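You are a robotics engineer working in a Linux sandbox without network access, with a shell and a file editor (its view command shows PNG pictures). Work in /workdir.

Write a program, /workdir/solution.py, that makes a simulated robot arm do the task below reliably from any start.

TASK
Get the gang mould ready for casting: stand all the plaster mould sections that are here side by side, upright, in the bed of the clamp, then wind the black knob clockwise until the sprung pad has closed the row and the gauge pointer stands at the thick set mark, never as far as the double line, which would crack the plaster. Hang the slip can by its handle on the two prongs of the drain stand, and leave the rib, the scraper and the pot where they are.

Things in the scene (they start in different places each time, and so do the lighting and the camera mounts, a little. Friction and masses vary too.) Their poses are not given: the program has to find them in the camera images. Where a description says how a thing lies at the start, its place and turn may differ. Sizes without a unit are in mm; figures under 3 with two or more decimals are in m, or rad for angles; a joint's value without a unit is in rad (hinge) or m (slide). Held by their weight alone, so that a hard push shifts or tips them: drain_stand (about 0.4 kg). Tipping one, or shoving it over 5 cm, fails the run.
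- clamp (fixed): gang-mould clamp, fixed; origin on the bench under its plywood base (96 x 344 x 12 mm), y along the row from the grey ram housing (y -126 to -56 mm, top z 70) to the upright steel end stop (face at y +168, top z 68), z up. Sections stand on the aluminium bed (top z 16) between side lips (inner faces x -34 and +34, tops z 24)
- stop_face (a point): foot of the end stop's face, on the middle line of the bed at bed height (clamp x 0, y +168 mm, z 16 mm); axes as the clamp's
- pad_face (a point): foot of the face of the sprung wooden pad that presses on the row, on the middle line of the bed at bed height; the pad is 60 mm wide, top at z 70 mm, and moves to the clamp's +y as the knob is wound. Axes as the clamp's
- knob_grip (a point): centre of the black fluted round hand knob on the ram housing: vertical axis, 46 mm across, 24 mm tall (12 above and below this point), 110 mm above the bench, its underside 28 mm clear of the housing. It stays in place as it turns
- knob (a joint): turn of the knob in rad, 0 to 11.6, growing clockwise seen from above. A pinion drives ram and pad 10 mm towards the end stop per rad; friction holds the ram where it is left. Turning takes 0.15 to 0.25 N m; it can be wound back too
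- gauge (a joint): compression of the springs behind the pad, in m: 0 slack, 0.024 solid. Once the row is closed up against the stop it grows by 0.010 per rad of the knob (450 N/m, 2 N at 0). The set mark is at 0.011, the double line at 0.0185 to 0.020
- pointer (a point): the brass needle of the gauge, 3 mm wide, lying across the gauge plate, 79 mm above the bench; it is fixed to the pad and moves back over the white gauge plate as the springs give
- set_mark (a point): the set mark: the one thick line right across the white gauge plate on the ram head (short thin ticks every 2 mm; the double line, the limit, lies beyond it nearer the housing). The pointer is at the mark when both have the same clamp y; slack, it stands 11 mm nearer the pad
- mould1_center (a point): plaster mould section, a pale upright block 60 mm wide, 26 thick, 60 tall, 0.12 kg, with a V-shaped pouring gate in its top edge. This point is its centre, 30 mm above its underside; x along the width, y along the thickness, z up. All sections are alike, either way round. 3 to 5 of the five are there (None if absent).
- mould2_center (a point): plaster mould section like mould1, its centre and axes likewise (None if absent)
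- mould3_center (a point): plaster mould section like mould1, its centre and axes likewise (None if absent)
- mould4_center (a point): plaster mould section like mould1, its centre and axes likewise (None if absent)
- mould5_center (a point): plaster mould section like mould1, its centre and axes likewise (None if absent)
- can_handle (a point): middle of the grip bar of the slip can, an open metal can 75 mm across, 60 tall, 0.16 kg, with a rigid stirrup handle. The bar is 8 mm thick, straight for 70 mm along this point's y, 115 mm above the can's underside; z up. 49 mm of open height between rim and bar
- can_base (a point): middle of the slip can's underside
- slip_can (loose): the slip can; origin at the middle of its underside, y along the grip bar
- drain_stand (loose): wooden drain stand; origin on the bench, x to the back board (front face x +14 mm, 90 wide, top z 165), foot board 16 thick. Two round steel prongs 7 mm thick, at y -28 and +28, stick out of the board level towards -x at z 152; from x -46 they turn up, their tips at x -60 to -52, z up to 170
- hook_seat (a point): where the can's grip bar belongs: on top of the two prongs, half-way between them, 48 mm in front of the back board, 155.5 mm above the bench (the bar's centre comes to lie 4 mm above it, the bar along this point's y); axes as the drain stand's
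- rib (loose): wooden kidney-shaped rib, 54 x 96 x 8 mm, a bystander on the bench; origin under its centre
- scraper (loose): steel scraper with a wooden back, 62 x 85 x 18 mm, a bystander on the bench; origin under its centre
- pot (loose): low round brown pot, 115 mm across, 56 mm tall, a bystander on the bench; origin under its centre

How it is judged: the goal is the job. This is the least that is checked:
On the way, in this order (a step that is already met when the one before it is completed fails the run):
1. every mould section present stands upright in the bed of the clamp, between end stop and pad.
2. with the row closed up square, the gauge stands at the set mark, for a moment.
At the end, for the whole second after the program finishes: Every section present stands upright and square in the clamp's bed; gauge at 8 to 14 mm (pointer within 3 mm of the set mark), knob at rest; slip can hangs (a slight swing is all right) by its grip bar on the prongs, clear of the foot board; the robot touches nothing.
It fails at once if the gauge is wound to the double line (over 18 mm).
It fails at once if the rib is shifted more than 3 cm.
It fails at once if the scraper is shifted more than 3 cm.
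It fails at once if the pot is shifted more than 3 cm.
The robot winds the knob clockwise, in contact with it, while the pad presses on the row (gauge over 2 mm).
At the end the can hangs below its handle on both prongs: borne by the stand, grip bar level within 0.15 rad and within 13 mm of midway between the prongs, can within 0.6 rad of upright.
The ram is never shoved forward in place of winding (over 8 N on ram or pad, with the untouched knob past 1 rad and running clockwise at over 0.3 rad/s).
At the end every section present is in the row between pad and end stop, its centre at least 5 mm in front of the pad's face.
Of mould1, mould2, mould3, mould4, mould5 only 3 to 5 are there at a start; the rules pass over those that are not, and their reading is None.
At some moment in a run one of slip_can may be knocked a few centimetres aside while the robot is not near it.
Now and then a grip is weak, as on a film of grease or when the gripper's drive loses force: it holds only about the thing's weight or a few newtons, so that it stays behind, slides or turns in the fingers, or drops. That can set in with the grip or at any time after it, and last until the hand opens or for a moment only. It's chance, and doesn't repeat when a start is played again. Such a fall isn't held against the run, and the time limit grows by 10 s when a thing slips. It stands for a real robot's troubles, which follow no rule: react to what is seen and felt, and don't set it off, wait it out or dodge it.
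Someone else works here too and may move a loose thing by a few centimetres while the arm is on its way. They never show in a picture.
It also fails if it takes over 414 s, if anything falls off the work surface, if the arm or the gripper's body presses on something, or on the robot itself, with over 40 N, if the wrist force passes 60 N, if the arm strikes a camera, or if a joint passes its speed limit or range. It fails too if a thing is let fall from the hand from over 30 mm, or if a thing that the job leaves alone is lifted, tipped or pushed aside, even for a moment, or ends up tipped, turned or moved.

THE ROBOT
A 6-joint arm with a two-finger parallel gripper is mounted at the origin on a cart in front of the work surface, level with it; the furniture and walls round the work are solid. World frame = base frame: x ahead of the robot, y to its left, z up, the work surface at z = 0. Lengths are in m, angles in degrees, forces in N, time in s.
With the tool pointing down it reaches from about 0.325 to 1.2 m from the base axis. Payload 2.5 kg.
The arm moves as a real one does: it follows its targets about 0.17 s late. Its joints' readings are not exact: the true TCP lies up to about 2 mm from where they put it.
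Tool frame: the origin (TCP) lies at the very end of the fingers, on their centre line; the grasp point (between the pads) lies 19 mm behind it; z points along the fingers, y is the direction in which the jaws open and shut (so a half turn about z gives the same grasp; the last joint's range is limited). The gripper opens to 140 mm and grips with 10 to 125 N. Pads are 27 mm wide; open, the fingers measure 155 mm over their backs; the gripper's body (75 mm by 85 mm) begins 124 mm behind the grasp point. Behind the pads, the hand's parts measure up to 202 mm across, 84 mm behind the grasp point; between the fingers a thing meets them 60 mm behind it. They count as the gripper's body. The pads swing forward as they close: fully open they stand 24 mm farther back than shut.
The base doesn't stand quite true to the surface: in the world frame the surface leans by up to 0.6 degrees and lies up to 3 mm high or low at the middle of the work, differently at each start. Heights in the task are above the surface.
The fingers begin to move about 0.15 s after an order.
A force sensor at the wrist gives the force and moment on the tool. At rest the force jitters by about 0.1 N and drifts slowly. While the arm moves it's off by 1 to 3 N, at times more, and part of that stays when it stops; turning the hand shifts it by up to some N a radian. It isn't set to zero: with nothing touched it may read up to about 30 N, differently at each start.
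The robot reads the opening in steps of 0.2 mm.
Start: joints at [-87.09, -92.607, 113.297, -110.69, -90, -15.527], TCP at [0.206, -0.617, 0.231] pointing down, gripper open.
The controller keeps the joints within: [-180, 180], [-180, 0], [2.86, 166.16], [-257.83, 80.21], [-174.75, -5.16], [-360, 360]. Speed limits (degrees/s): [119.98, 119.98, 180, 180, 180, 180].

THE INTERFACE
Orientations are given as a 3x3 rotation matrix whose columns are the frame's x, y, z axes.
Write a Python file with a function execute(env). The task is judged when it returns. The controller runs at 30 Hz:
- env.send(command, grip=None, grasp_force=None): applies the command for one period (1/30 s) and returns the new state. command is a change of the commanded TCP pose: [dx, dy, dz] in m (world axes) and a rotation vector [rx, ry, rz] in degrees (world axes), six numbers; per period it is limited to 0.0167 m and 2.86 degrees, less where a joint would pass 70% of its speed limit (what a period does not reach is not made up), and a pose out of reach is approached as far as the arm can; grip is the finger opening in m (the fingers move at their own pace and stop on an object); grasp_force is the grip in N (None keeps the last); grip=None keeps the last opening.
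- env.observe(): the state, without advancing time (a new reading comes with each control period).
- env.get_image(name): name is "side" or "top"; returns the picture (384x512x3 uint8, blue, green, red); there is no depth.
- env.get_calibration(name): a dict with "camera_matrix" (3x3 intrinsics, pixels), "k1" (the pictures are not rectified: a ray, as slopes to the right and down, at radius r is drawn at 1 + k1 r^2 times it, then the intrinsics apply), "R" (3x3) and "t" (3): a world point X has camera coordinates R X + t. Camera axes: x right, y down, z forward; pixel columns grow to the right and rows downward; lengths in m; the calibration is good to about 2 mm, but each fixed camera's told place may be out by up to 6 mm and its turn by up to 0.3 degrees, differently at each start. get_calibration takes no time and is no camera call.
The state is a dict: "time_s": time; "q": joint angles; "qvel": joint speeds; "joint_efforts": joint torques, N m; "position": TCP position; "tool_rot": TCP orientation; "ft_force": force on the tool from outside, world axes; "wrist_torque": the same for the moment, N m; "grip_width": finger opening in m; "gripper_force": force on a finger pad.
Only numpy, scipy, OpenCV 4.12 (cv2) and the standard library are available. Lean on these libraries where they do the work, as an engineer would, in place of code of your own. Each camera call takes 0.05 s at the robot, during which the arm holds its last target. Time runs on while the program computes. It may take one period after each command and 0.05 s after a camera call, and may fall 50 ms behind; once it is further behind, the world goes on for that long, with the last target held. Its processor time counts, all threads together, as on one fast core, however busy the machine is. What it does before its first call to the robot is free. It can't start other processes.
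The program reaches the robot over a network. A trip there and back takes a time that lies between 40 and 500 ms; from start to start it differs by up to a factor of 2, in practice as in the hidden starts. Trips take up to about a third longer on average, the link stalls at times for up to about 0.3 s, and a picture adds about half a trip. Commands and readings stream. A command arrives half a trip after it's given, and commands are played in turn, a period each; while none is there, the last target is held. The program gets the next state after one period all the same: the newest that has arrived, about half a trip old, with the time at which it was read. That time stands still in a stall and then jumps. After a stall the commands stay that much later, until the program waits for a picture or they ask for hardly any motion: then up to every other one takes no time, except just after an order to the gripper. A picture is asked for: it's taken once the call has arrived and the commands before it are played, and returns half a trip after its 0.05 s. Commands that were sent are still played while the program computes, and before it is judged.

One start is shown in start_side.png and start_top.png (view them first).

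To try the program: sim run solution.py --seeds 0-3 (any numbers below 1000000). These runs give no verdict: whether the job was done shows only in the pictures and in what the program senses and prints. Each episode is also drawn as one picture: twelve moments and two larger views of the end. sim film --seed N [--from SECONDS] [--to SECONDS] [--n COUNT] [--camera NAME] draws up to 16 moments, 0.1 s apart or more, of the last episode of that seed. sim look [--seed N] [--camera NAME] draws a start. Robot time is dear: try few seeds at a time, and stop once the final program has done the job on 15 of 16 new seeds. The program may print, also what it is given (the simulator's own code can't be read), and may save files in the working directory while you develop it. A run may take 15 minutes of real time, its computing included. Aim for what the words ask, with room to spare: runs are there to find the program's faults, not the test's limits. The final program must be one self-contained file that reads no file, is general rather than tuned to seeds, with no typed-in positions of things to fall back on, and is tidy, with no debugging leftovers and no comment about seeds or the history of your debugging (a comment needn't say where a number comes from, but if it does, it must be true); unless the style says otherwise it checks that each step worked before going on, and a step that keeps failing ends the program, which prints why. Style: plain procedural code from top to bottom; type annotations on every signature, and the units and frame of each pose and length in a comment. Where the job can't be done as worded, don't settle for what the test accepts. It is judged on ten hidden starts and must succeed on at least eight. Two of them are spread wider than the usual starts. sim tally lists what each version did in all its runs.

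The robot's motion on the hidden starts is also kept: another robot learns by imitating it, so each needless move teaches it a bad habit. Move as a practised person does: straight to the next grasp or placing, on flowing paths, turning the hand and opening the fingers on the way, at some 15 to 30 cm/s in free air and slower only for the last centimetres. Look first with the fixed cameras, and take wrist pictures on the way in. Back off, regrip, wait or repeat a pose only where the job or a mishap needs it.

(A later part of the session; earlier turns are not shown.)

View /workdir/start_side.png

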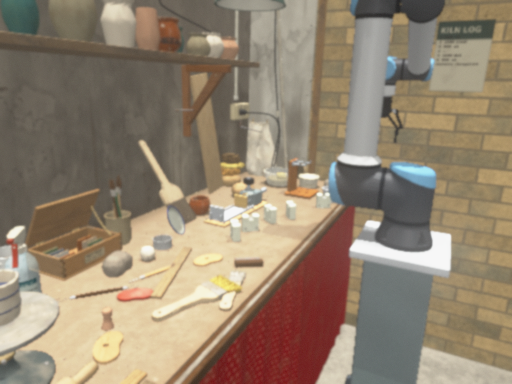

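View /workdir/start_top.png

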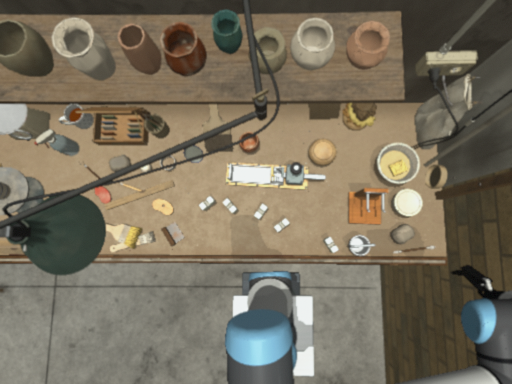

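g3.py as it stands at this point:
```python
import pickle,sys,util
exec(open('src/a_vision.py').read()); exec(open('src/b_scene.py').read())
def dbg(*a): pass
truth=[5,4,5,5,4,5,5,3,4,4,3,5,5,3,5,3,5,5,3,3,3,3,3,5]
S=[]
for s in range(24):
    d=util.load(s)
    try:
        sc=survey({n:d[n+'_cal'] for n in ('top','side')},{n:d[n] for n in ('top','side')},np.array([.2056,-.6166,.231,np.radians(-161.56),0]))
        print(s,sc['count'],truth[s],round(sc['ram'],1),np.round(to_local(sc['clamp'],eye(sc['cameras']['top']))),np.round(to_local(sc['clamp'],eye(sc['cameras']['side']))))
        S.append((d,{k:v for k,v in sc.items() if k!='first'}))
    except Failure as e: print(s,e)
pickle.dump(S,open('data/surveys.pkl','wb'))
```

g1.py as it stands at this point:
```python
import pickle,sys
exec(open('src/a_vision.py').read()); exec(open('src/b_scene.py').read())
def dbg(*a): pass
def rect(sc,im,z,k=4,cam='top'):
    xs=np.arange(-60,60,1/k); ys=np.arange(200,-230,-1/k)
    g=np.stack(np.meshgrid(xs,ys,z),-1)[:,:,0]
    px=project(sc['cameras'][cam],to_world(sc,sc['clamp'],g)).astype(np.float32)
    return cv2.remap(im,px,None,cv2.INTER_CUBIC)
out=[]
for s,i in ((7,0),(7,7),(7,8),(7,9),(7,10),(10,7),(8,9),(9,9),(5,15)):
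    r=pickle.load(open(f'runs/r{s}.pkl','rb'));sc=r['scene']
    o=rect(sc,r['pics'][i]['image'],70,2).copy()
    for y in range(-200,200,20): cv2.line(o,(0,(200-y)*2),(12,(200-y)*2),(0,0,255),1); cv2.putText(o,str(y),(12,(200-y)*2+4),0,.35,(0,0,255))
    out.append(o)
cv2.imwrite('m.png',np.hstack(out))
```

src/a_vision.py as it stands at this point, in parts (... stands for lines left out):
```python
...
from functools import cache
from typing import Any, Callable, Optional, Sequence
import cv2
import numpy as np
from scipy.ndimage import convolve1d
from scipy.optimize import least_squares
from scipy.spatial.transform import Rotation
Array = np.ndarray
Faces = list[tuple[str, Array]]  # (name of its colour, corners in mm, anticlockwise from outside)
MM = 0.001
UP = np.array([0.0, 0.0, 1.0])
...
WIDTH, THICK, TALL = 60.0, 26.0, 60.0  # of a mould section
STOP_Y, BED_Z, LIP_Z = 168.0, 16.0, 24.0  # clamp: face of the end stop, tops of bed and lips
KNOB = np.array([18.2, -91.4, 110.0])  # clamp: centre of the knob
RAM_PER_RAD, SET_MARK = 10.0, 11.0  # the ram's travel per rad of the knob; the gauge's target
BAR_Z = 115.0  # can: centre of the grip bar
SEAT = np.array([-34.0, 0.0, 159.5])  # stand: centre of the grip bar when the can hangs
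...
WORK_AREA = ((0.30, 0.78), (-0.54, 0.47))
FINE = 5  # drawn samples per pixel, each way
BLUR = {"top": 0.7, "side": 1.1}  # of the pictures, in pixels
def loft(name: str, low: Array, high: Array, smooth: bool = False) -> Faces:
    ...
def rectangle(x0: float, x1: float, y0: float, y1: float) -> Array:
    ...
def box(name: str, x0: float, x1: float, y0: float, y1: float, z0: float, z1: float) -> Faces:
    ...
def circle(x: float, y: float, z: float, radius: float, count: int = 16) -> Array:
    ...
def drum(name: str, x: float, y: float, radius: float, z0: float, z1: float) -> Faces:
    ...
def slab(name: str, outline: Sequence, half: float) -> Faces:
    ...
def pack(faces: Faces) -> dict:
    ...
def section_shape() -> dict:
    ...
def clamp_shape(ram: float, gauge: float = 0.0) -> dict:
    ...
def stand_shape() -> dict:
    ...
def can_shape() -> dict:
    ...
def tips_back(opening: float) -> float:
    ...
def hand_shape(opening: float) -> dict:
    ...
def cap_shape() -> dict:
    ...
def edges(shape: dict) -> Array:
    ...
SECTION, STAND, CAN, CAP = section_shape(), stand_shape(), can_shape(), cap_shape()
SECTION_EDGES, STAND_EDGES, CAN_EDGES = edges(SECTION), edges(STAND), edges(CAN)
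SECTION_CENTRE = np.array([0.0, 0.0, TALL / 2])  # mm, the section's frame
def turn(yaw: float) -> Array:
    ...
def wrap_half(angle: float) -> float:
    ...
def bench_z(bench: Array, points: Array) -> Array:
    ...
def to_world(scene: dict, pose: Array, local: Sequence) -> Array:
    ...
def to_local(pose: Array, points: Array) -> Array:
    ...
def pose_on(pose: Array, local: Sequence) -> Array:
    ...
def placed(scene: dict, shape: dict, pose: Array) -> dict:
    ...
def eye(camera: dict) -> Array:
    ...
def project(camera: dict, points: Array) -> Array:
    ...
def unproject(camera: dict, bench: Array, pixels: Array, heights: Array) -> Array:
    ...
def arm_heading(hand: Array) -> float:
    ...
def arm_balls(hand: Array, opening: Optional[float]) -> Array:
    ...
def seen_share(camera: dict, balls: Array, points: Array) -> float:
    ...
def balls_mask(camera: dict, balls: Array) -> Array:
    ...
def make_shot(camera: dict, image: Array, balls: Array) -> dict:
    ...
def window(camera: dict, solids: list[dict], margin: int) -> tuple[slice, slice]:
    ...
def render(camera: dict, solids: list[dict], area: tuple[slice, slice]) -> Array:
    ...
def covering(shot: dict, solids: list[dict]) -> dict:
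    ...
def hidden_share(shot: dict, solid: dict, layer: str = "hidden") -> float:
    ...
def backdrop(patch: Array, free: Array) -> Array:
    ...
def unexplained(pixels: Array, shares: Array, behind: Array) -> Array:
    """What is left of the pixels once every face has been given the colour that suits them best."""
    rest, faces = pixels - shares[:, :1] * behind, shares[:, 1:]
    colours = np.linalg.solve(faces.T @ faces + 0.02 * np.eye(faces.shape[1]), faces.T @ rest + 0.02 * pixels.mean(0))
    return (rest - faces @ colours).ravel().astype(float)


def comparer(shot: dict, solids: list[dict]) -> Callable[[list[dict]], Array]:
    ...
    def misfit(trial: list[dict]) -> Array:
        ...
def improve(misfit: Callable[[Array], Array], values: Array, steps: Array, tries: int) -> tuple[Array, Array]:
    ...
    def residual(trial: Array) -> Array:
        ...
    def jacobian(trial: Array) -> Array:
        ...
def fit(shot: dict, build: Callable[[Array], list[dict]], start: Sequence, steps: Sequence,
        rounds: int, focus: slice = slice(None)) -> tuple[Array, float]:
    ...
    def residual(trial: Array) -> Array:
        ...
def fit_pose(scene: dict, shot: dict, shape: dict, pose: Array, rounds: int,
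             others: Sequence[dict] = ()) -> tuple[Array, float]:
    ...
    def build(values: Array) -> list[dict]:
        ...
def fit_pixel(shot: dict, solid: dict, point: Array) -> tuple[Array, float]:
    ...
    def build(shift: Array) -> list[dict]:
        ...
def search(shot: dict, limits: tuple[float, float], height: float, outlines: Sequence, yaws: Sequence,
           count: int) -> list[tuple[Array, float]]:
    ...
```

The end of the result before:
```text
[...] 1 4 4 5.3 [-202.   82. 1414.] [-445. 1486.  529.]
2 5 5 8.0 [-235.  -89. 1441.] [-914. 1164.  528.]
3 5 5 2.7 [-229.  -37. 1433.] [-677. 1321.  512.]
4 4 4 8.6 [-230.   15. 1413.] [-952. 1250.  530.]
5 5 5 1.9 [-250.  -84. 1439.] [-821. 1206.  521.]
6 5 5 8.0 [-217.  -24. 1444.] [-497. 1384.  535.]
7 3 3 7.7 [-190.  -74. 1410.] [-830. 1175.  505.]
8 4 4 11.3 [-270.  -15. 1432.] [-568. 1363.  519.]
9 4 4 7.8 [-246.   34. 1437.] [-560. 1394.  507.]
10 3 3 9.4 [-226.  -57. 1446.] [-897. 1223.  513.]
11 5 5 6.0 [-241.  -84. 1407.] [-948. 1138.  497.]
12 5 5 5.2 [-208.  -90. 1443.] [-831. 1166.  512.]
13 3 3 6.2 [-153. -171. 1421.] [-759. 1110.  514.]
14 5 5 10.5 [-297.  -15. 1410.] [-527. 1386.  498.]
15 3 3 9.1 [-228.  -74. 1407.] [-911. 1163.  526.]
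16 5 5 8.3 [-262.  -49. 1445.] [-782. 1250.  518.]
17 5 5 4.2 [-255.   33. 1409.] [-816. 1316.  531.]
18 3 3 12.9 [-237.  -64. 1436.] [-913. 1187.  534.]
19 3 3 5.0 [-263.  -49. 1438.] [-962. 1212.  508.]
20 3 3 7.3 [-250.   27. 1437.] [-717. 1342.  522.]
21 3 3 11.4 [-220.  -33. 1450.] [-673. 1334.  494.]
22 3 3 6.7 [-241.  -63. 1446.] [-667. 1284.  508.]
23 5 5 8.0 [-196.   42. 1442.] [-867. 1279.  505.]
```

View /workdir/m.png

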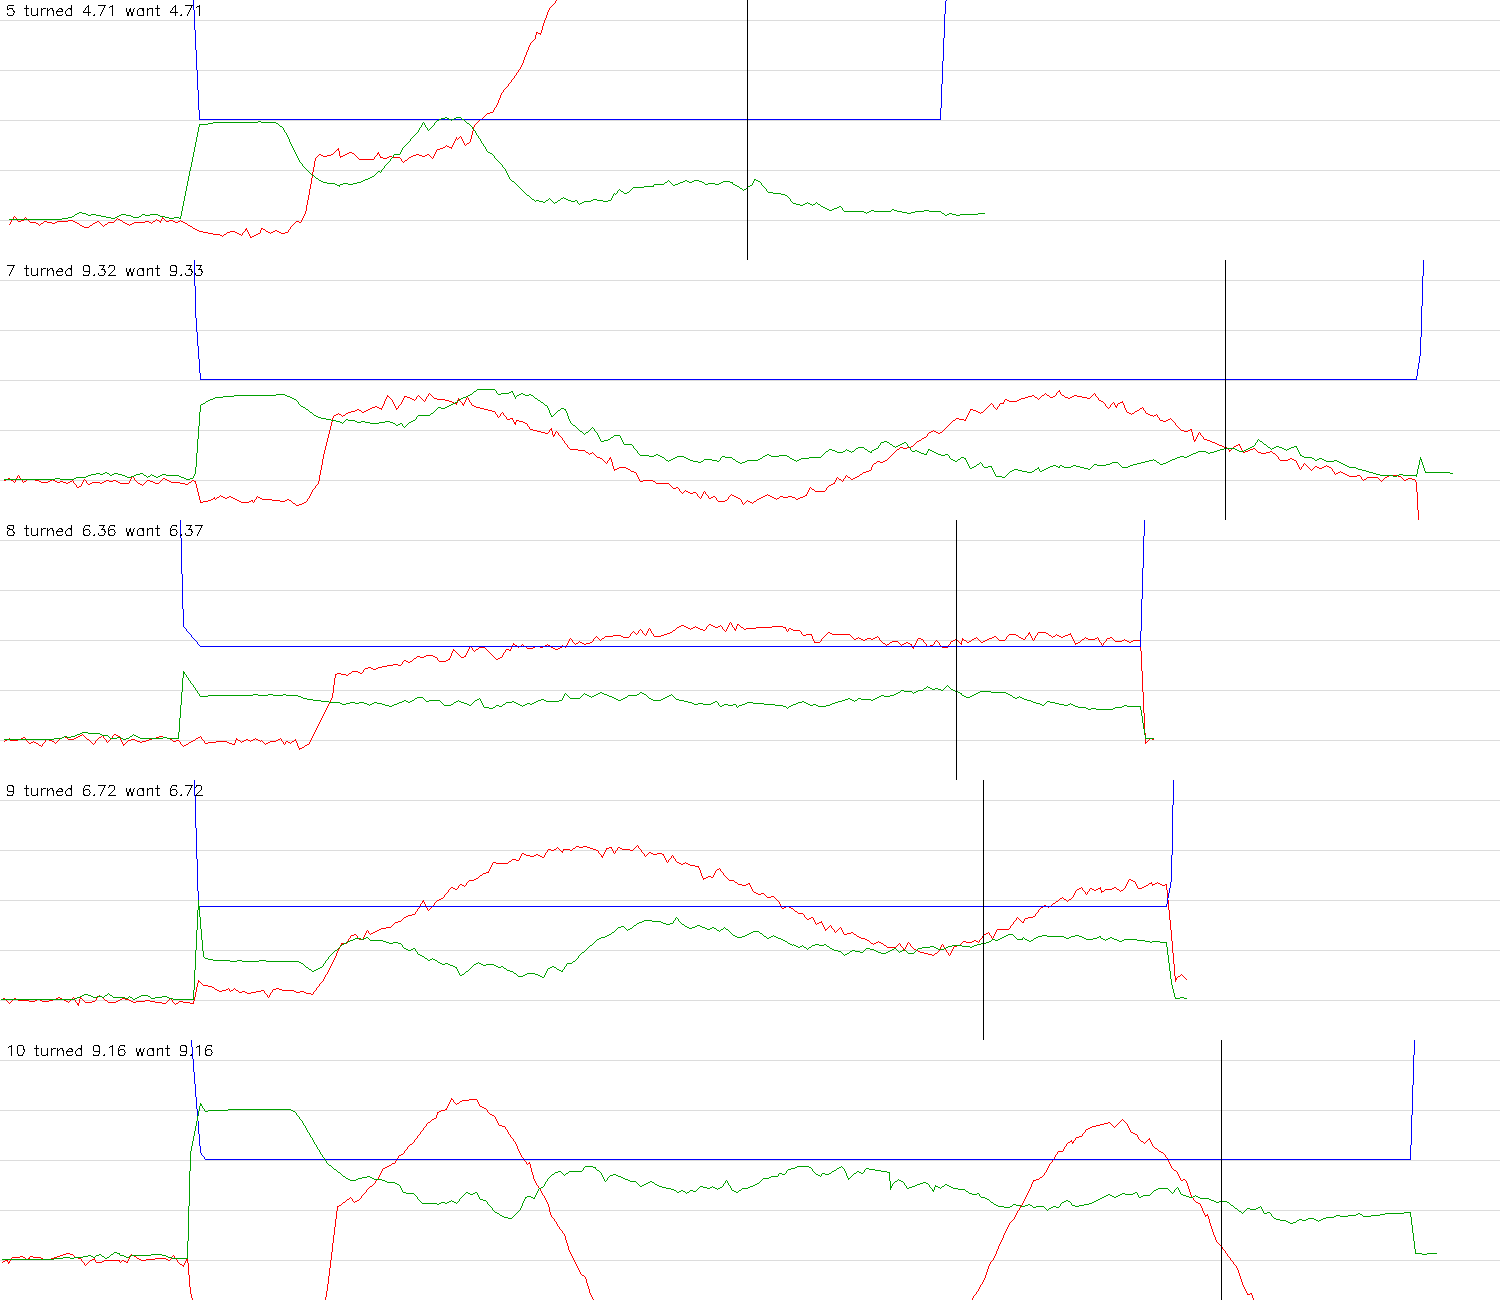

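```bash
cd /workdir && export OMP_NUM_THREADS=1 OPENBLAS_NUM_THREADS=1; cat > g4.py <<'E'
import pickle,sys,util
exec(open('src/a_vision.py').read()); exec(open('src/b_scene.py').read())
S=pickle.load(open('data/surveys.pkl','rb'))
K=8
def rect(sc,im,z,y0):
    xs=np.arange(-50,45,1/K); ys=np.arange(15,-80,-1/K)+y0
    g=np.stack(np.meshgrid(xs,ys,z),-1)[:,:,0]
    px=project(sc['cameras']['top'],to_world(sc,sc['clamp'],g)).astype(np.float32)
    return cv2.remap(im.astype(np.float32),px,None,cv2.INTER_LANCZOS4)
def fin(a):
    a=a+1.2*(a-cv2.GaussianBlur(a,(0,0),2*K)); o=np.clip(a,0,255).astype(np.uint8).copy()
    for y in range(-80,15,5): cv2.line(o,(0,(15-y)*K),(12,(15-y)*K),(0,0,255),1); cv2.putText(o,str(y),(12,(15-y)*K+4),0,.4,(0,0,255))
    for x in range(-40,45,10): cv2.putText(o,str(x),((x+50)*K-8,12),0,.4,(0,0,255))
    return o
a=np.mean([rect(sc,d['top'],73,sc['ram']) for d,sc in S],0)
W=[]
for s,ii in ((7,[7,9]),(10,[7,8]),(8,[9,10]),(9,[9,10]),(5,[15,16])):
    r=pickle.load(open(f'runs/r{s}.pkl','rb'));sc=r['scene']
    for i in ii[:1]: W.append(rect(sc,r['pics'][i]['image'],73,168-26*sc['count']+11))
cv2.imwrite('m.png',np.hstack([fin(a),fin(np.mean(W,0))]))
E
python3 g4.py
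```

View /workdir/m.png

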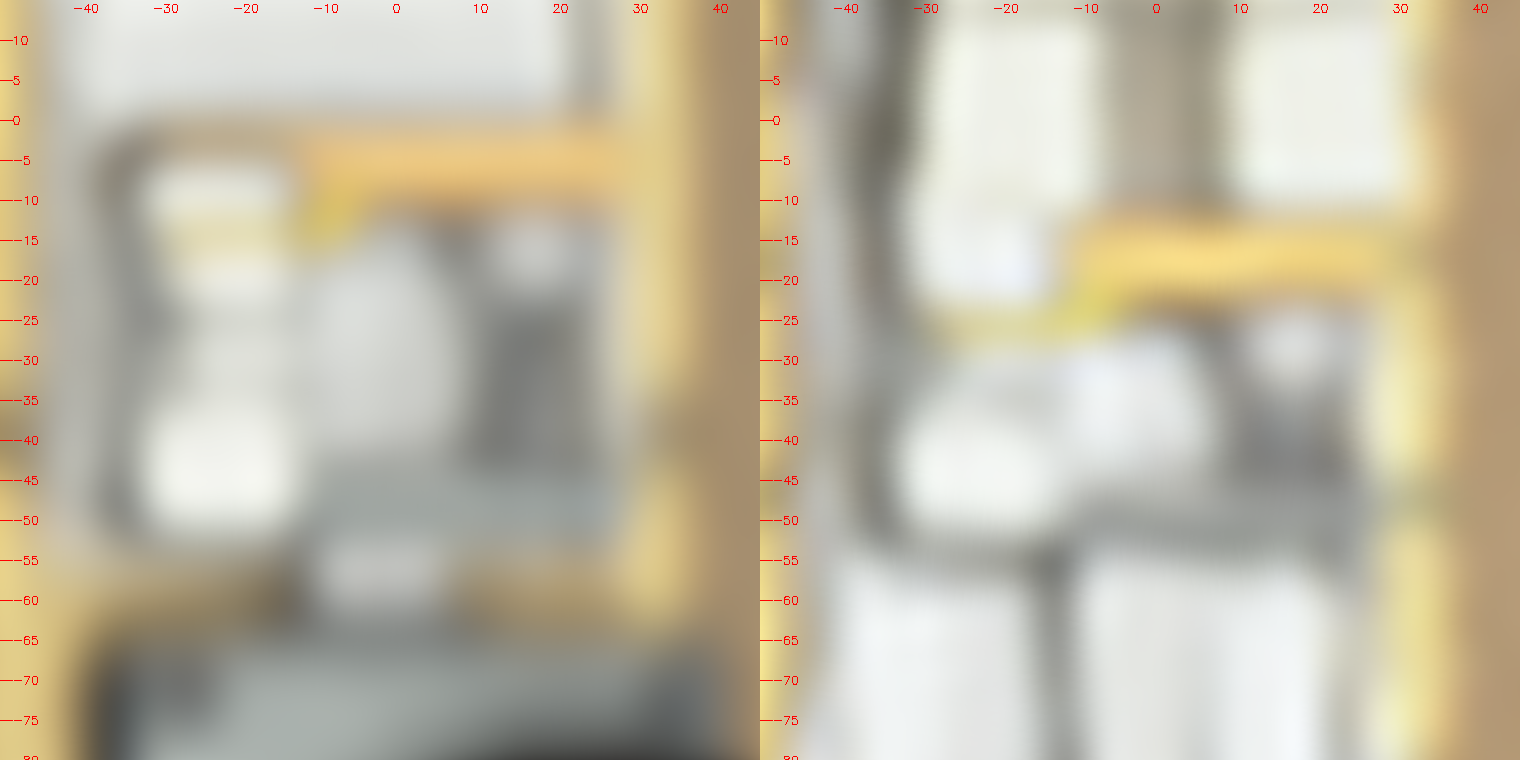

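```bash
cd /workdir && export OMP_NUM_THREADS=1 OPENBLAS_NUM_THREADS=1; cat > g5.py <<'E'
import pickle,sys,util,time
exec(open('src/a_vision.py').read()); exec(open('src/b_scene.py').read())
def dbg(*a): pass
np.set_printoptions(precision=1,suppress=True,linewidth=220)
def one(name,faces): return [(name,c) for _,c in faces]
def shape2(ram,gauge=0.0):
    pad, head = ram - gauge, ram - 53
    return pack(
        box("base", -48, 48, -151, 193, 0, 12) + box("tail", -9, 9, min(ram - 222.5, -126), -126, 42, 56)
        + box("housing", -32, 37.7, -126, -56, 12, 70) + box("bed", -38, 38, -46, STOP_Y, 12, BED_Z)
        + box("lip", 34, 38, -46, STOP_Y, BED_Z, LIP_Z) + box("ram", -9, 9, -56, head, 42, 56)
        + one("head",box("head", -30, 30, head, head + 8, 18, 70)) + box("spring", 12, 26, head + 8, pad - 22, 36, 52)+ box("rod", 12, 26, pad-22, pad - 11, 36, 52)
        + box("spring", -26, -12, head + 8, pad - 11, 36, 52) + box("pad", -30, 30, pad - 11, pad, 18, 70)
        + box("lip", -38, -34, -46, STOP_Y, BED_Z, LIP_Z) + box("plate", -35, -15, head + 1, ram - 4, 74, 77)+box("needle",-32,-5,pad-16,pad-13,77,79)
        + box("stop", -31.5, 31.5, STOP_Y, STOP_Y + 7.5, 12, 68) + drum("stem", *KNOB[:2], 8, 70, 98)
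        + drum("knob", *KNOB[:2], 23.5, 98, 122) + [("hub", circle(*KNOB[:2], 123, 9.7))])
old=clamp_shape
cases=[]
for s in map(int,sys.argv[1:]):
    r=pickle.load(open(f'runs/r{s}.pkl','rb'));sc=r['scene']
    tw=[d[0] for d in r['dbg'] if d[1]=='wound']
    if not tw or 'told' not in sc: print(s,'none');continue
    for p in r['pics']:
        if p['t']>tw[0] and p['name']=='top':
            sc['row']=list(STOP_Y - THICK * (np.arange(sc["count"]) + 0.5))
            shot=make_shot(sc['cameras']['top'],p['image'],arm_balls(p['hand'],p['opening']))
            g0=168-26*sc['count'];res=[]
            for clamp_shape in (old,shape2):
                m=comparer(shot,clamp_solids(sc,g0+11)[:1]); gs=np.arange(-4,22,.5)
                c=np.array([np.sqrt(144+m(clamp_solids(sc,g0+g))**2).sum() for g in gs]); c-=c.min()
                mins=[(float(gs[i]),int(c[i])) for i in range(1,len(gs)-1) if c[i]<=c[max(i-3,0):i+4].min()]
                res.append(mins)
            xs=np.arange(13,24.); ys=np.arange(-25,15,.25)+g0+11-53
            g=np.stack(np.meshgrid(xs,ys,70),-1)[:,:,0]
            prof=cv2.remap(shot['raw'],project(shot['camera'],to_world(sc,sc['clamp'],g)).astype(np.float32),None,cv2.INTER_CUBIC)[...,0].mean(1)
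            e=ys[np.argmin(np.gradient(convolve1d(prof,np.hanning(15))))]
            cy=to_local(sc['clamp'],eye(shot['camera']))[1]
            e=max(e,cy+(e-cy)/(1-52/1412))
            print(s,sc['count'],round(p['t']),'hid',round(hidden_share(shot,clamp_solids(sc,g0+11)[0]),2),'edge',round(e+53-g0,1),res)
E
python3 g5.py 0 1 2 3 4 5 7 8 9 10
```

```text
3 5 49 hid 0.0 edge 10.3 [[(9.0, 149), (12.0, 0)], [(11.5, 0)]]
3 5 56 hid 0.0 edge 10.3 [[(9.0, 159), (12.0, 0)], [(12.0, 0)]]
5 5 71 hid 0.0 edge 12.5 [[(12.5, 0), (15.5, 431)], [(10.5, 0), (12.5, 125)]]
5 5 76 hid 0.0 edge 12.5 [[(12.5, 0), (15.5, 418)], [(10.5, 0), (12.5, 115)]]
7 3 41 hid 0.0 edge 8.9 [[(1.5, 2024), (8.0, 0)], [(1.5, 2530), (8.0, 0)]]
7 3 50 hid 0.0 edge 13.6 [[(1.5, 3576), (8.5, 854), (14.5, 0)], [(0.0, 3008), (9.0, 1101), (14.0, 0)]]
7 3 58 hid 0.0 edge 10.7 [[(1.5, 2335), (7.0, 0), (14.0, 807)], [(0.0, 2438), (8.0, 0), (14.0, 2166)]]
7 3 66 hid 0.0 edge 15.6 [[(1.5, 3030), (9.0, 894), (15.5, 0)], [(0.0, 3096), (9.0, 1590), (14.0, 0)]]
8 4 53 hid 0.0 edge 8.3 [[(-2.5, 7889), (4.0, 4928), (10.0, 746), (13.0, 0)], [(-2.5, 6857), (3.0, 3965), (10.0, 154), (13.0, 0)]]
8 4 60 hid 0.0 edge 11.1 [[(-2.5, 7901), (4.0, 4947), (10.0, 760), (13.0, 0)], [(-2.5, 6852), (3.0, 3986), (10.0, 173), (13.0, 0)]]
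9 4 51 hid 0.0 edge 19.0 [[(-2.0, 5674), (6.0, 2084), (11.5, 0)], [(6.0, 2213), (11.5, 0), (18.0, 3248)]]
9 4 58 hid 0.0 edge 19.0 [[(-2.0, 5658), (6.0, 2075), (11.5, 0)], [(6.0, 2215), (11.5, 0), (18.0, 3253)]]
10 3 43 hid 0.0 edge 10.3 [[(-2.0, 3823), (4.0, 1145), (10.5, 0), (14.5, 773), (17.0, 1040)], [(-2.5, 2455), (4.0, 1555), (10.5, 0), (14.5, 1383)]]
10 3 50 hid 0.0 edge 10.3 [[(-2.0, 3827), (5.0, 1153), (10.5, 0), (14.5, 759), (17.0, 1016)], [(-2.5, 2449), (4.0, 1576), (10.5, 0), (14.5, 1350)]]
```

```bash
cd /workdir && export OMP_NUM_THREADS=1 OPENBLAS_NUM_THREADS=1; sed -e "s/g0=168-26\*sc\['count'\];res=\[\]/g0=168-26*sc['count'];res=[];shot['colour']=shot['raw'].mean(2,keepdims=True).repeat(3,2) if LUMA else shot['raw']/" g5.py > g6.py; (echo LUMA=0; cat g6.py) > g7.py; python3 g7.py 3 5 7 8 9 10;  (echo LUMA=1; cat g6.py | sed "s/shot\['raw'\].mean(2,keepdims=True)/(shot['raw']@np.float32([.114,.587,.299]))[...,None]/") > g7.py; python3 g7.py 3 5 7 8 9 10
python3 - <<'E'
import pickle,cv2,numpy as np
out=[]
for s,i in ((7,0),(7,7),(7,8),(8,9),(9,9),(10,7)):
    r=pickle.load(open(f'runs/r{s}.pkl','rb'));sc=r['scene']
    exec(open('src/a_vision.py').read())
    c=project(sc['cameras']['top'],to_world(sc,sc['clamp'],(0,-20,50))).astype(int)
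    im=r['pics'][i]['image'][c[1]-22:c[1]+22,c[0]-65:c[0]+65]
    out.append(cv2.resize(im,None,fx=7,fy=7,interpolation=cv2.INTER_NEAREST))
cv2.imwrite('m.png',np.vstack([np.hstack(out[i:i+2]) for i in (0,2,4)]))
E
```

View /workdir/m.png

```text
3 5 49 hid 0.0 edge 10.3 [[(9.0, 0), (12.0, 95)], [(11.5, 0)]]
3 5 56 hid 0.0 edge 10.3 [[(9.0, 0), (12.0, 93)], [(11.5, 0)]]
5 5 71 hid 0.0 edge 12.5 [[(10.0, 652), (12.5, 99), (15.5, 0)], [(10.5, 5), (12.5, 0), (15.5, 432)]]
5 5 76 hid 0.0 edge 12.5 [[(10.0, 647), (12.5, 106), (15.5, 0)], [(10.5, 11), (12.5, 0), (15.5, 401)]]
7 3 41 hid 0.0 edge 8.9 [[(1.5, 2648), (7.0, 0)], [(1.5, 3818), (8.0, 0)]]
7 3 50 hid 0.0 edge 13.6 [[(1.5, 4957), (8.5, 1176), (14.5, 0)], [(0.0, 4595), (9.0, 1781), (14.0, 0)]]
7 3 58 hid 0.0 edge 10.7 [[(1.5, 3350), (7.0, 0), (14.0, 1279)], [(0.0, 3714), (8.0, 0), (14.0, 3131)]]
7 3 66 hid 0.0 edge 15.6 [[(1.5, 4027), (9.0, 1125), (15.5, 0)], [(0.0, 4701), (9.0, 2459), (14.0, 0)]]
8 4 53 hid 0.0 edge 8.3 [[(-2.5, 6388), (3.0, 4561), (10.0, 1103), (13.0, 0), (18.5, 3726)], [(-2.5, 5455), (3.0, 3473), (10.0, 179), (13.0, 0), (18.5, 4206)]]
8 4 60 hid 0.0 edge 11.1 [[(-2.5, 6329), (3.0, 4528), (10.0, 1090), (13.0, 0), (18.5, 3687)], [(-2.5, 5401), (3.0, 3447), (10.0, 173), (13.0, 0), (18.5, 4153)]]
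9 4 51 hid 0.0 edge 19.0 [[(-2.0, 5248), (6.0, 2457), (11.5, 0), (18.5, 2436)], [(-2.0, 5911), (6.0, 2516), (11.5, 0), (18.0, 3372)]]
9 4 58 hid 0.0 edge 19.0 [[(-2.0, 5200), (6.0, 2438), (11.5, 0), (18.5, 2434)], [(-2.0, 5862), (6.0, 2495), (11.5, 0), (18.0, 3358)]]
10 3 43 hid 0.0 edge 10.3 [[(-2.0, 4029), (4.0, 1894), (9.0, 0), (14.5, 1489), (17.0, 1894)], [(-2.5, 3426), (4.0, 2270), (10.5, 0)]]
10 3 50 hid 0.0 edge 10.3 [[(-2.0, 4046), (4.0, 1931), (9.0, 0), (14.5, 1485), (17.0, 1865)], [(-2.5, 3445), (4.0, 2317), (10.5, 0)]]
3 5 49 hid 0.0 edge 10.3 [[(9.0, 0), (12.0, 161)], [(11.5, 0)]]
3 5 56 hid 0.0 edge 10.3 [[(9.0, 0), (12.0, 163)], [(11.5, 0)]]
5 5 71 hid 0.0 edge 12.5 [[(10.0, 748), (12.5, 167), (15.5, 0)], [(1.0, 4494), (10.5, 25), (12.5, 0), (15.5, 375)]]
5 5 76 hid 0.0 edge 12.5 [[(10.0, 739), (12.5, 174), (15.5, 0)], [(1.0, 4482), (10.5, 28), (12.5, 0), (15.5, 341)]]
7 3 41 hid 0.0 edge 8.9 [[(1.5, 2541), (7.0, 0), (9.0, 53)], [(1.5, 3743), (8.0, 0)]]
7 3 50 hid 0.0 edge 13.6 [[(1.5, 4873), (8.5, 1202), (14.5, 0)], [(0.0, 4520), (9.0, 1794), (14.0, 0)]]
7 3 58 hid 0.0 edge 10.7 [[(1.5, 3284), (7.0, 0), (14.0, 1236)], [(0.0, 3606), (8.0, 0), (14.0, 3066)]]
7 3 66 hid 0.0 edge 15.6 [[(1.5, 3881), (9.0, 1132), (15.5, 0)], [(0.0, 4572), (9.0, 2427), (14.0, 0)]]
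8 4 53 hid 0.0 edge 8.3 [[(-2.5, 5887), (3.0, 4363), (10.0, 1145), (13.0, 0), (18.5, 3269)], [(-2.5, 4950), (3.0, 3266), (10.0, 209), (13.0, 0), (18.5, 3692)]]
8 4 60 hid 0.0 edge 11.1 [[(-2.5, 5832), (3.0, 4332), (10.0, 1136), (13.0, 0), (18.5, 3239)], [(-2.5, 4910), (3.0, 3247), (10.0, 207), (13.0, 0), (18.5, 3649)]]
9 4 51 hid 0.0 edge 19.0 [[(-2.0, 4905), (6.0, 2410), (11.5, 0), (18.5, 2223)], [(-2.0, 5488), (6.0, 2432), (11.5, 0), (18.5, 3164)]]
9 4 58 hid 0.0 edge 19.0 [[(-2.0, 4848), (5.0, 2379), (11.5, 0), (18.5, 2214)], [(-2.0, 5430), (6.0, 2407), (11.5, 0), (18.5, 3140)]]
10 3 43 hid 0.0 edge 10.3 [[(-2.0, 3699), (4.0, 1865), (9.0, 0), (14.5, 1580), (17.0, 1989)], [(-2.5, 3402), (4.0, 2160), (10.5, 0)]]
10 3 50 hid 0.0 edge 10.3 [[(-2.0, 3723), (4.0, 1900), (9.0, 0), (14.5, 1573), (17.0, 1960)], [(-2.5, 3425), (4.0, 2214), (10.5, 0)]]
```

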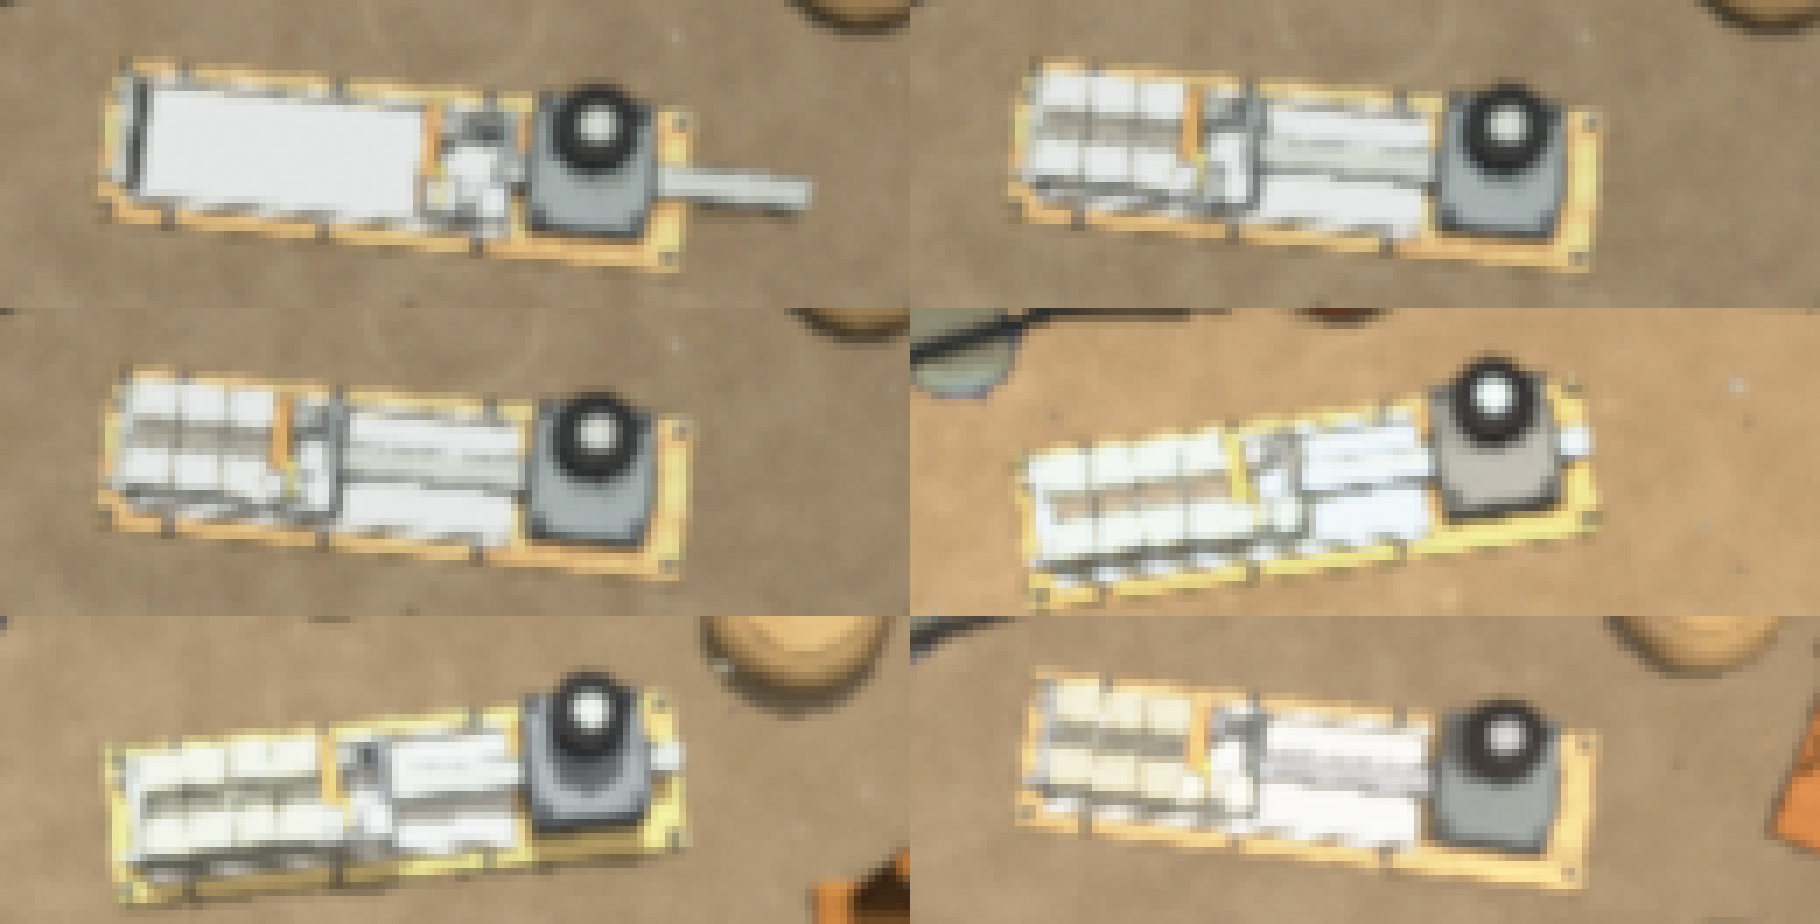

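```bash
cd /workdir && export OMP_NUM_THREADS=1 OPENBLAS_NUM_THREADS=1; cat > g8.py <<'E'
import pickle,sys,util,time
exec(open('src/a_vision.py').read()); exec(open('src/b_scene.py').read())
def dbg(*a): pass
np.set_printoptions(precision=1,suppress=True,linewidth=220)
def one(name,faces): return [(name,c) for _,c in faces]
def A(ram,closed):
    pad, head = min(ram,closed), ram - 53
    return pack(one("light",box("",-80,80,-100,200,0,16))+box("ram",-9,9,-100,head,42,56)+one("dark",box("",-30,30,head,head+8,18,70)+box("",12,26,head+8,pad-22,36,52))
      +one("wood",box("",-30,30,pad-11,pad,18,70))+one("light",box("",-35,-15,head+1,ram-4,74,77)))
def B(ram,closed):
    pad, head = min(ram,closed), ram - 53
    return pack(one("light",box("",-80,80,-100,200,0,16))+one("dark",box("",-30,30,head,head+8,18,70))+one("spring",box("",12,26,head+8,pad-11,36,52))
      +one("wood",box("",-30,30,pad-11,pad,18,70))+one("light",box("",-35,-15,head+1,ram-4,74,77)))
def C(ram,closed):
    pad, head = min(ram,closed), ram - 53
    return pack(one("light",box("",-80,80,-100,200,0,16))+one("dark",box("",-30,30,head,head+8,18,70)+box("",12,26,head+8,pad-22,36,52))
      +one("wood",box("",-30,30,pad-11,pad,18,70))+one("light",box("",-35,-15,head+1,ram-4,74,77)))
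for s in map(int,sys.argv[1:]):
    r=pickle.load(open(f'runs/r{s}.pkl','rb'));sc=r['scene']
    tw=[d[0] for d in r['dbg'] if d[1]=='wound']
    if not tw or 'told' not in sc: print(s,'none');continue
    for p in r['pics']:
        if p['t']>tw[0] and p['name']=='top':
            shot=make_shot(sc['cameras']['top'],p['image'],arm_balls(p['hand'],p['opening']))
            g0=168-26*sc['count'];res=[]
            shot['colour']=shot['raw']
            for f in (A,B,C):
                m=comparer(shot,[placed(sc,pack(box('',-27,17,-42,g0-6,69,70)),sc['clamp'])]); gs=np.arange(-20,22,.5)
                c=np.array([np.sqrt(144+m([placed(sc,f(g0+g,g0),sc['clamp'])])**2).sum() for g in gs]); c-=c.min()
                mins=[(float(gs[i]),int(c[i])) for i in range(1,len(gs)-1) if c[i]<=c[max(i-3,0):i+4].min() and c[i]<2000]
                res.append(mins)
            print(s,sc['count'],round(p['t']),res)
E
python3 g8.py 3 5 7 8 9 10
```

```text
3 5 49 [[(11.0, 0)], [(10.5, 0)], [(10.5, 0)]]
3 5 56 [[(11.0, 0)], [(10.5, 0)], [(10.5, 0)]]
5 5 71 [[(13.0, 0)], [(13.0, 0)], [(13.0, 0)]]
5 5 76 [[(13.0, 0)], [(13.0, 0)], [(13.0, 0)]]
7 3 41 [[(9.0, 0)], [(8.0, 0)], [(8.0, 0)]]
7 3 50 [[(13.5, 0)], [(13.5, 0)], [(13.5, 0)]]
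7 3 58 [[(9.5, 0)], [(9.5, 0)], [(9.5, 0)]]
7 3 66 [[(15.0, 0)], [(13.5, 0)], [(15.0, 0)]]
8 4 53 [[(11.5, 0)], [(11.5, 0)], [(11.5, 0)]]
8 4 60 [[(11.5, 0)], [(11.5, 0)], [(11.5, 0)]]
9 4 51 [[(12.0, 0)], [(1.5, 941), (11.0, 0)], [(12.0, 73), (14.5, 0)]]
9 4 58 [[(12.0, 0)], [(1.5, 952), (11.0, 0)], [(12.0, 66), (14.5, 0)]]
10 3 43 [[(10.5, 0)], [(10.5, 0)], [(10.5, 0)]]
10 3 50 [[(10.5, 0)], [(10.5, 0)], [(10.5, 0)]]
```

```bash
cd /workdir && export OMP_NUM_THREADS=1 OPENBLAS_NUM_THREADS=1; cat > g9.py <<'E'
import pickle,sys,util,time
exec(open('src/a_vision.py').read()); exec(open('src/b_scene.py').read())
def dbg(*a): pass
np.set_printoptions(precision=1,suppress=True,linewidth=220)
S=pickle.load(open('data/surveys.pkl','rb'))
H0=np.array([.2056,-.6166,.231,np.radians(-161.56),0])
def one(name,faces): return [(name,c) for _,c in faces]
def A(ram,closed=999):
    pad, head = min(ram,closed), ram - 53
    return pack(one("light",box("",-80,80,-46,200,0,16))+one("wood",box("",-80,80,-100,-46,0,12))+box("ram",-9,9,-100,head,42,56)+one("dark",box("",-30,30,head,head+8,18,70)+box("",12,26,head+8,pad-22,36,52))
      +one("wood",box("",-30,30,pad-11,pad,18,70))+one("light",box("",-35,-15,head+1,ram-4,74,77)))
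def scan(shot,region,build,r0):
    m=comparer(shot,[region]); gs=np.arange(-6,6.1,.33)+r0
    c=np.array([np.sqrt(144+m(build(g))**2).sum() for g in gs]); w=np.exp(-(c-c.min())/40)
    return (w@gs)/w.sum()-r0
R=[]
for s,(d,sc) in enumerate(S):
    shot=make_shot(sc['cameras']['top'],d['top'],arm_balls(H0,140)); r0=sc['ram'];raw={**shot,'colour':shot['raw']}
    P=lambda f:placed(sc,f,sc['clamp'])
    a=scan(raw,P(pack(box('',-27,17,-44,30,69,70))),lambda g:[P(A(g))],r0)
    T=lambda g:P(pack(box('t',-9,9,g-222.5,-160,42,56)))
    def tail(sh):
        m=comparer(sh,[T(r0+0)]); 
        reg=P(pack(box('t',-9,9,r0-230,-190,42,56)))
        return scan(sh,reg,lambda g:[T(g)],r0)
    side=make_shot(sc['cameras']['side'],d['side'],arm_balls(H0,140))
    R.append([a,tail(shot),tail(raw)]); print(s,round(r0,1),np.array(R[-1]),round(np.degrees(sc['clamp'][3])))
R=np.array(R);print(R.mean(0),R.std(0),np.std(R[:,0]-R[:,1]))
E
python3 g9.py
```

```text
0 9.9 [-2.   1.7  2.9] -11
1 5.3 [5.6 0.8 0.7] 10
2 8.0 [-1.8  1.6  2.8] -10
3 2.7 [-1.4 -0.1 -0.1] 2
4 8.6 [-0.4  1.8  2.6] -10
5 1.9 [2.2 1.1 2.5] -5
6 8.0 [2.  0.7 0.8] 9
7 7.7 [-3.4 -2.3 -2.1] -7
8 11.3 [-1.1  1.   1.1] 6
9 7.8 [0.  1.1 1.3] 6
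10 9.4 [ 2.2 -1.3 -0.9] -8
11 6.0 [-3.3 -0.2  0.6] -11
12 5.2 [ 0.2 -0.1  0. ] -8
13 6.2 [-5.  -4.6 -4.4] -6
14 10.5 [ 1.9 -0.7 -0.4] 9
15 9.1 [ 1.1 -0.2  0.3] -11
16 8.3 [1.6 0.7 1.2] -3
17 4.2 [-1.1  0.4  0.3] -3
18 12.9 [-0.1  2.3  2.6] -10
19 5.0 [1.4 0.7 1.4] -10
20 7.3 [-5.8 -2.5 -3. ] 1
21 11.4 [ 4.6 -2.4 -4.6] 1
22 6.7 [-0.7  0.4  1.8] 3
23 8.0 [-0.9 -0.9 -1.4] -9
[-0.2 -0.1  0.2] [2.7 1.6 2.1] 2.6284331573358903
```

```bash
cd /workdir && export OMP_NUM_THREADS=1 OPENBLAS_NUM_THREADS=1; cat > g10.py <<'E'
import pickle,sys,util,time
src=open('src/a_vision.py').read().replace('0.02 * np.eye(faces.shape[1])','RIDGE * np.eye(faces.shape[1])').replace('+ 0.02 * pixels.mean(0)','+ RIDGE * pixels.mean(0)')
exec(src); exec(open('src/b_scene.py').read())
def dbg(*a): pass
np.set_printoptions(precision=2,suppress=True,linewidth=220)
S=pickle.load(open('data/surveys.pkl','rb'))
H0=np.array([.2056,-.6166,.231,np.radians(-161.56),0])
def one(name,faces): return [(name,c) for _,c in faces]
old=clamp_shape
def v2(ram,gauge=0.0):
    pad, head = ram - gauge, ram - 53
    return pack(
        box("base", -48, 48, -151, 193, 0, 12) + box("ram", -9, 9, min(ram - 222.5, -126), -126, 42, 56)
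        + box("housing", -32, 37.7, -126, -56, 12, 70) + one("bed",box("bed", -38, 38, -46, STOP_Y, 12, BED_Z))
        + box("lip", 34, 38, -46, STOP_Y, BED_Z, LIP_Z) + box("ram", -9, 9, -56, head, 42, 56)
        + one("head",box("head", -30, 30, head, head + 8, 18, 70) + box("spring", 12, 26, head + 8, pad - 22, 36, 52))
        + one("pad",box("pad", -30, 30, pad - 11, pad, 18, 70))
        + box("lip", -38, -34, -46, STOP_Y, BED_Z, LIP_Z) + one("bed",box("plate", -35, -15, head + 1, ram - 4, 74, 77))
        + box("stop", -31.5, 31.5, STOP_Y, STOP_Y + 7.5, 12, 68) + one("knob",drum("stem", *KNOB[:2], 8, 70, 98)
        + drum("knob", *KNOB[:2], 23.5, 98, 122)) + [("hub", circle(*KNOB[:2], 123, 9.7))])
def scan(shot,region,build,r0):
    m=comparer(shot,[region]); gs=np.arange(-6,6.1,.33)+r0
    c=np.array([np.sqrt(144+m(build(g))**2).sum() for g in gs]); w=np.exp(-(c-c.min())/40)
    return (w@gs)/w.sum()
ref=[];RIDGE=.02
shots=[make_shot(sc['cameras']['top'],d['top'],arm_balls(H0,140)) for d,sc in S]
for shot,(d,sc) in zip(shots,S):
    # hub centroid
    c=project(shot['camera'],to_world(sc,sc['clamp'],(*KNOB[:2],123))); L=shot['raw']@np.float32([.114,.587,.299])
    yy,xx=np.mgrid[:384,:512]
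    for _ in range(5):
        m=np.hypot(xx-c[0],yy-c[1])<5.0; w=np.clip(L[m]-np.percentile(L[m],30),0,None); c=np.array([w@xx[m],w@yy[m]])/w.sum()
    hub=unproject(shot['camera'],sc['bench'],c[None],.123)[0]
    P=lambda f:placed(sc,f,sc['clamp']);r0=sc['ram']
    t=scan(shot,P(pack(box('t',-9,9,r0-230,-190,42,56))),lambda g:[P(pack(box('t',-9,9,g-222.5,-160,42,56)))],r0)
    ref.append((hub,to_world(sc,sc['clamp'],(0,t,50))))
for name,clamp_shape,RIDGE in (('old',old,.02),('old',old,.3),('old',old,1.),('v2',v2,.02),('v2',v2,.3),('v2',v2,1.)):
    R=[]
    for shot,(d,sc),(hub,tail) in zip(shots,S,ref):
        pose,ram=find_clamp(sc,shot)
        R.append([*(to_local(pose,hub)-KNOB)[:2],to_local(pose,tail)[1]-ram,np.degrees(pose[3]-sc['clamp'][3])])
    R=np.array(R);print(name,RIDGE,R.mean(0),R.std(0),abs(R-R.mean(0)).max(0))
    if name=='old' and RIDGE==.02: print(R.T)
E
python3 g10.py
```

```text
old 0.02 [ 0.59 -0.5  -0.06  0.  ] [0.71 0.77 1.6  0.  ] [1.47 1.24 4.58 0.  ]
[[ 0.66  1.42  0.4  -0.88  0.9   0.29  1.42 -0.43  0.92  1.64  1.34  0.51  0.01  0.15 -0.02  0.31  2.03  1.1   0.36 -0.62  0.76  1.31  0.1   0.44]
 [ 0.19 -1.58  0.33 -0.28  0.43 -1.07 -0.8  -0.95  0.74 -0.41 -1.35  0.68 -1.03 -1.25 -0.46 -1.56 -0.15 -0.75  0.54 -1.73 -0.96 -1.11  0.66 -0.14]
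 [ 1.67  0.77  1.57 -0.11  1.79  1.07  0.67 -2.33  0.96  1.15 -1.32 -0.21 -0.05 -4.64 -0.75 -0.19  0.65  0.44  2.27  0.66 -2.55 -2.44  0.43 -0.94]
 [ 0.    0.    0.    0.    0.    0.    0.    0.    0.    0.    0.    0.    0.    0.    0.    0.    0.    0.    0.    0.    0.    0.    0.    0.  ]]
old 0.3 [ 0.55 -0.52  0.43 -0.01] [0.72 0.77 1.24 0.09] [1.63 1.26 3.23 0.2 ]
old 1.0 [ 0.44 -0.52  0.36  0.01] [0.72 0.78 1.3  0.08] [1.61 1.23 3.21 0.2 ]
v2 0.02 [ 0.46 -0.47  0.36 -0.04] [0.73 0.72 1.2  0.09] [1.71 1.33 2.47 0.16]
v2 0.3 [ 0.43 -0.47  0.35 -0.04] [0.71 0.77 1.2  0.08] [1.36 1.32 2.53 0.17]
v2 1.0 [ 0.33 -0.51  0.35  0.01] [0.68 0.75 1.16 0.08] [1.4  1.23 2.35 0.17]
```

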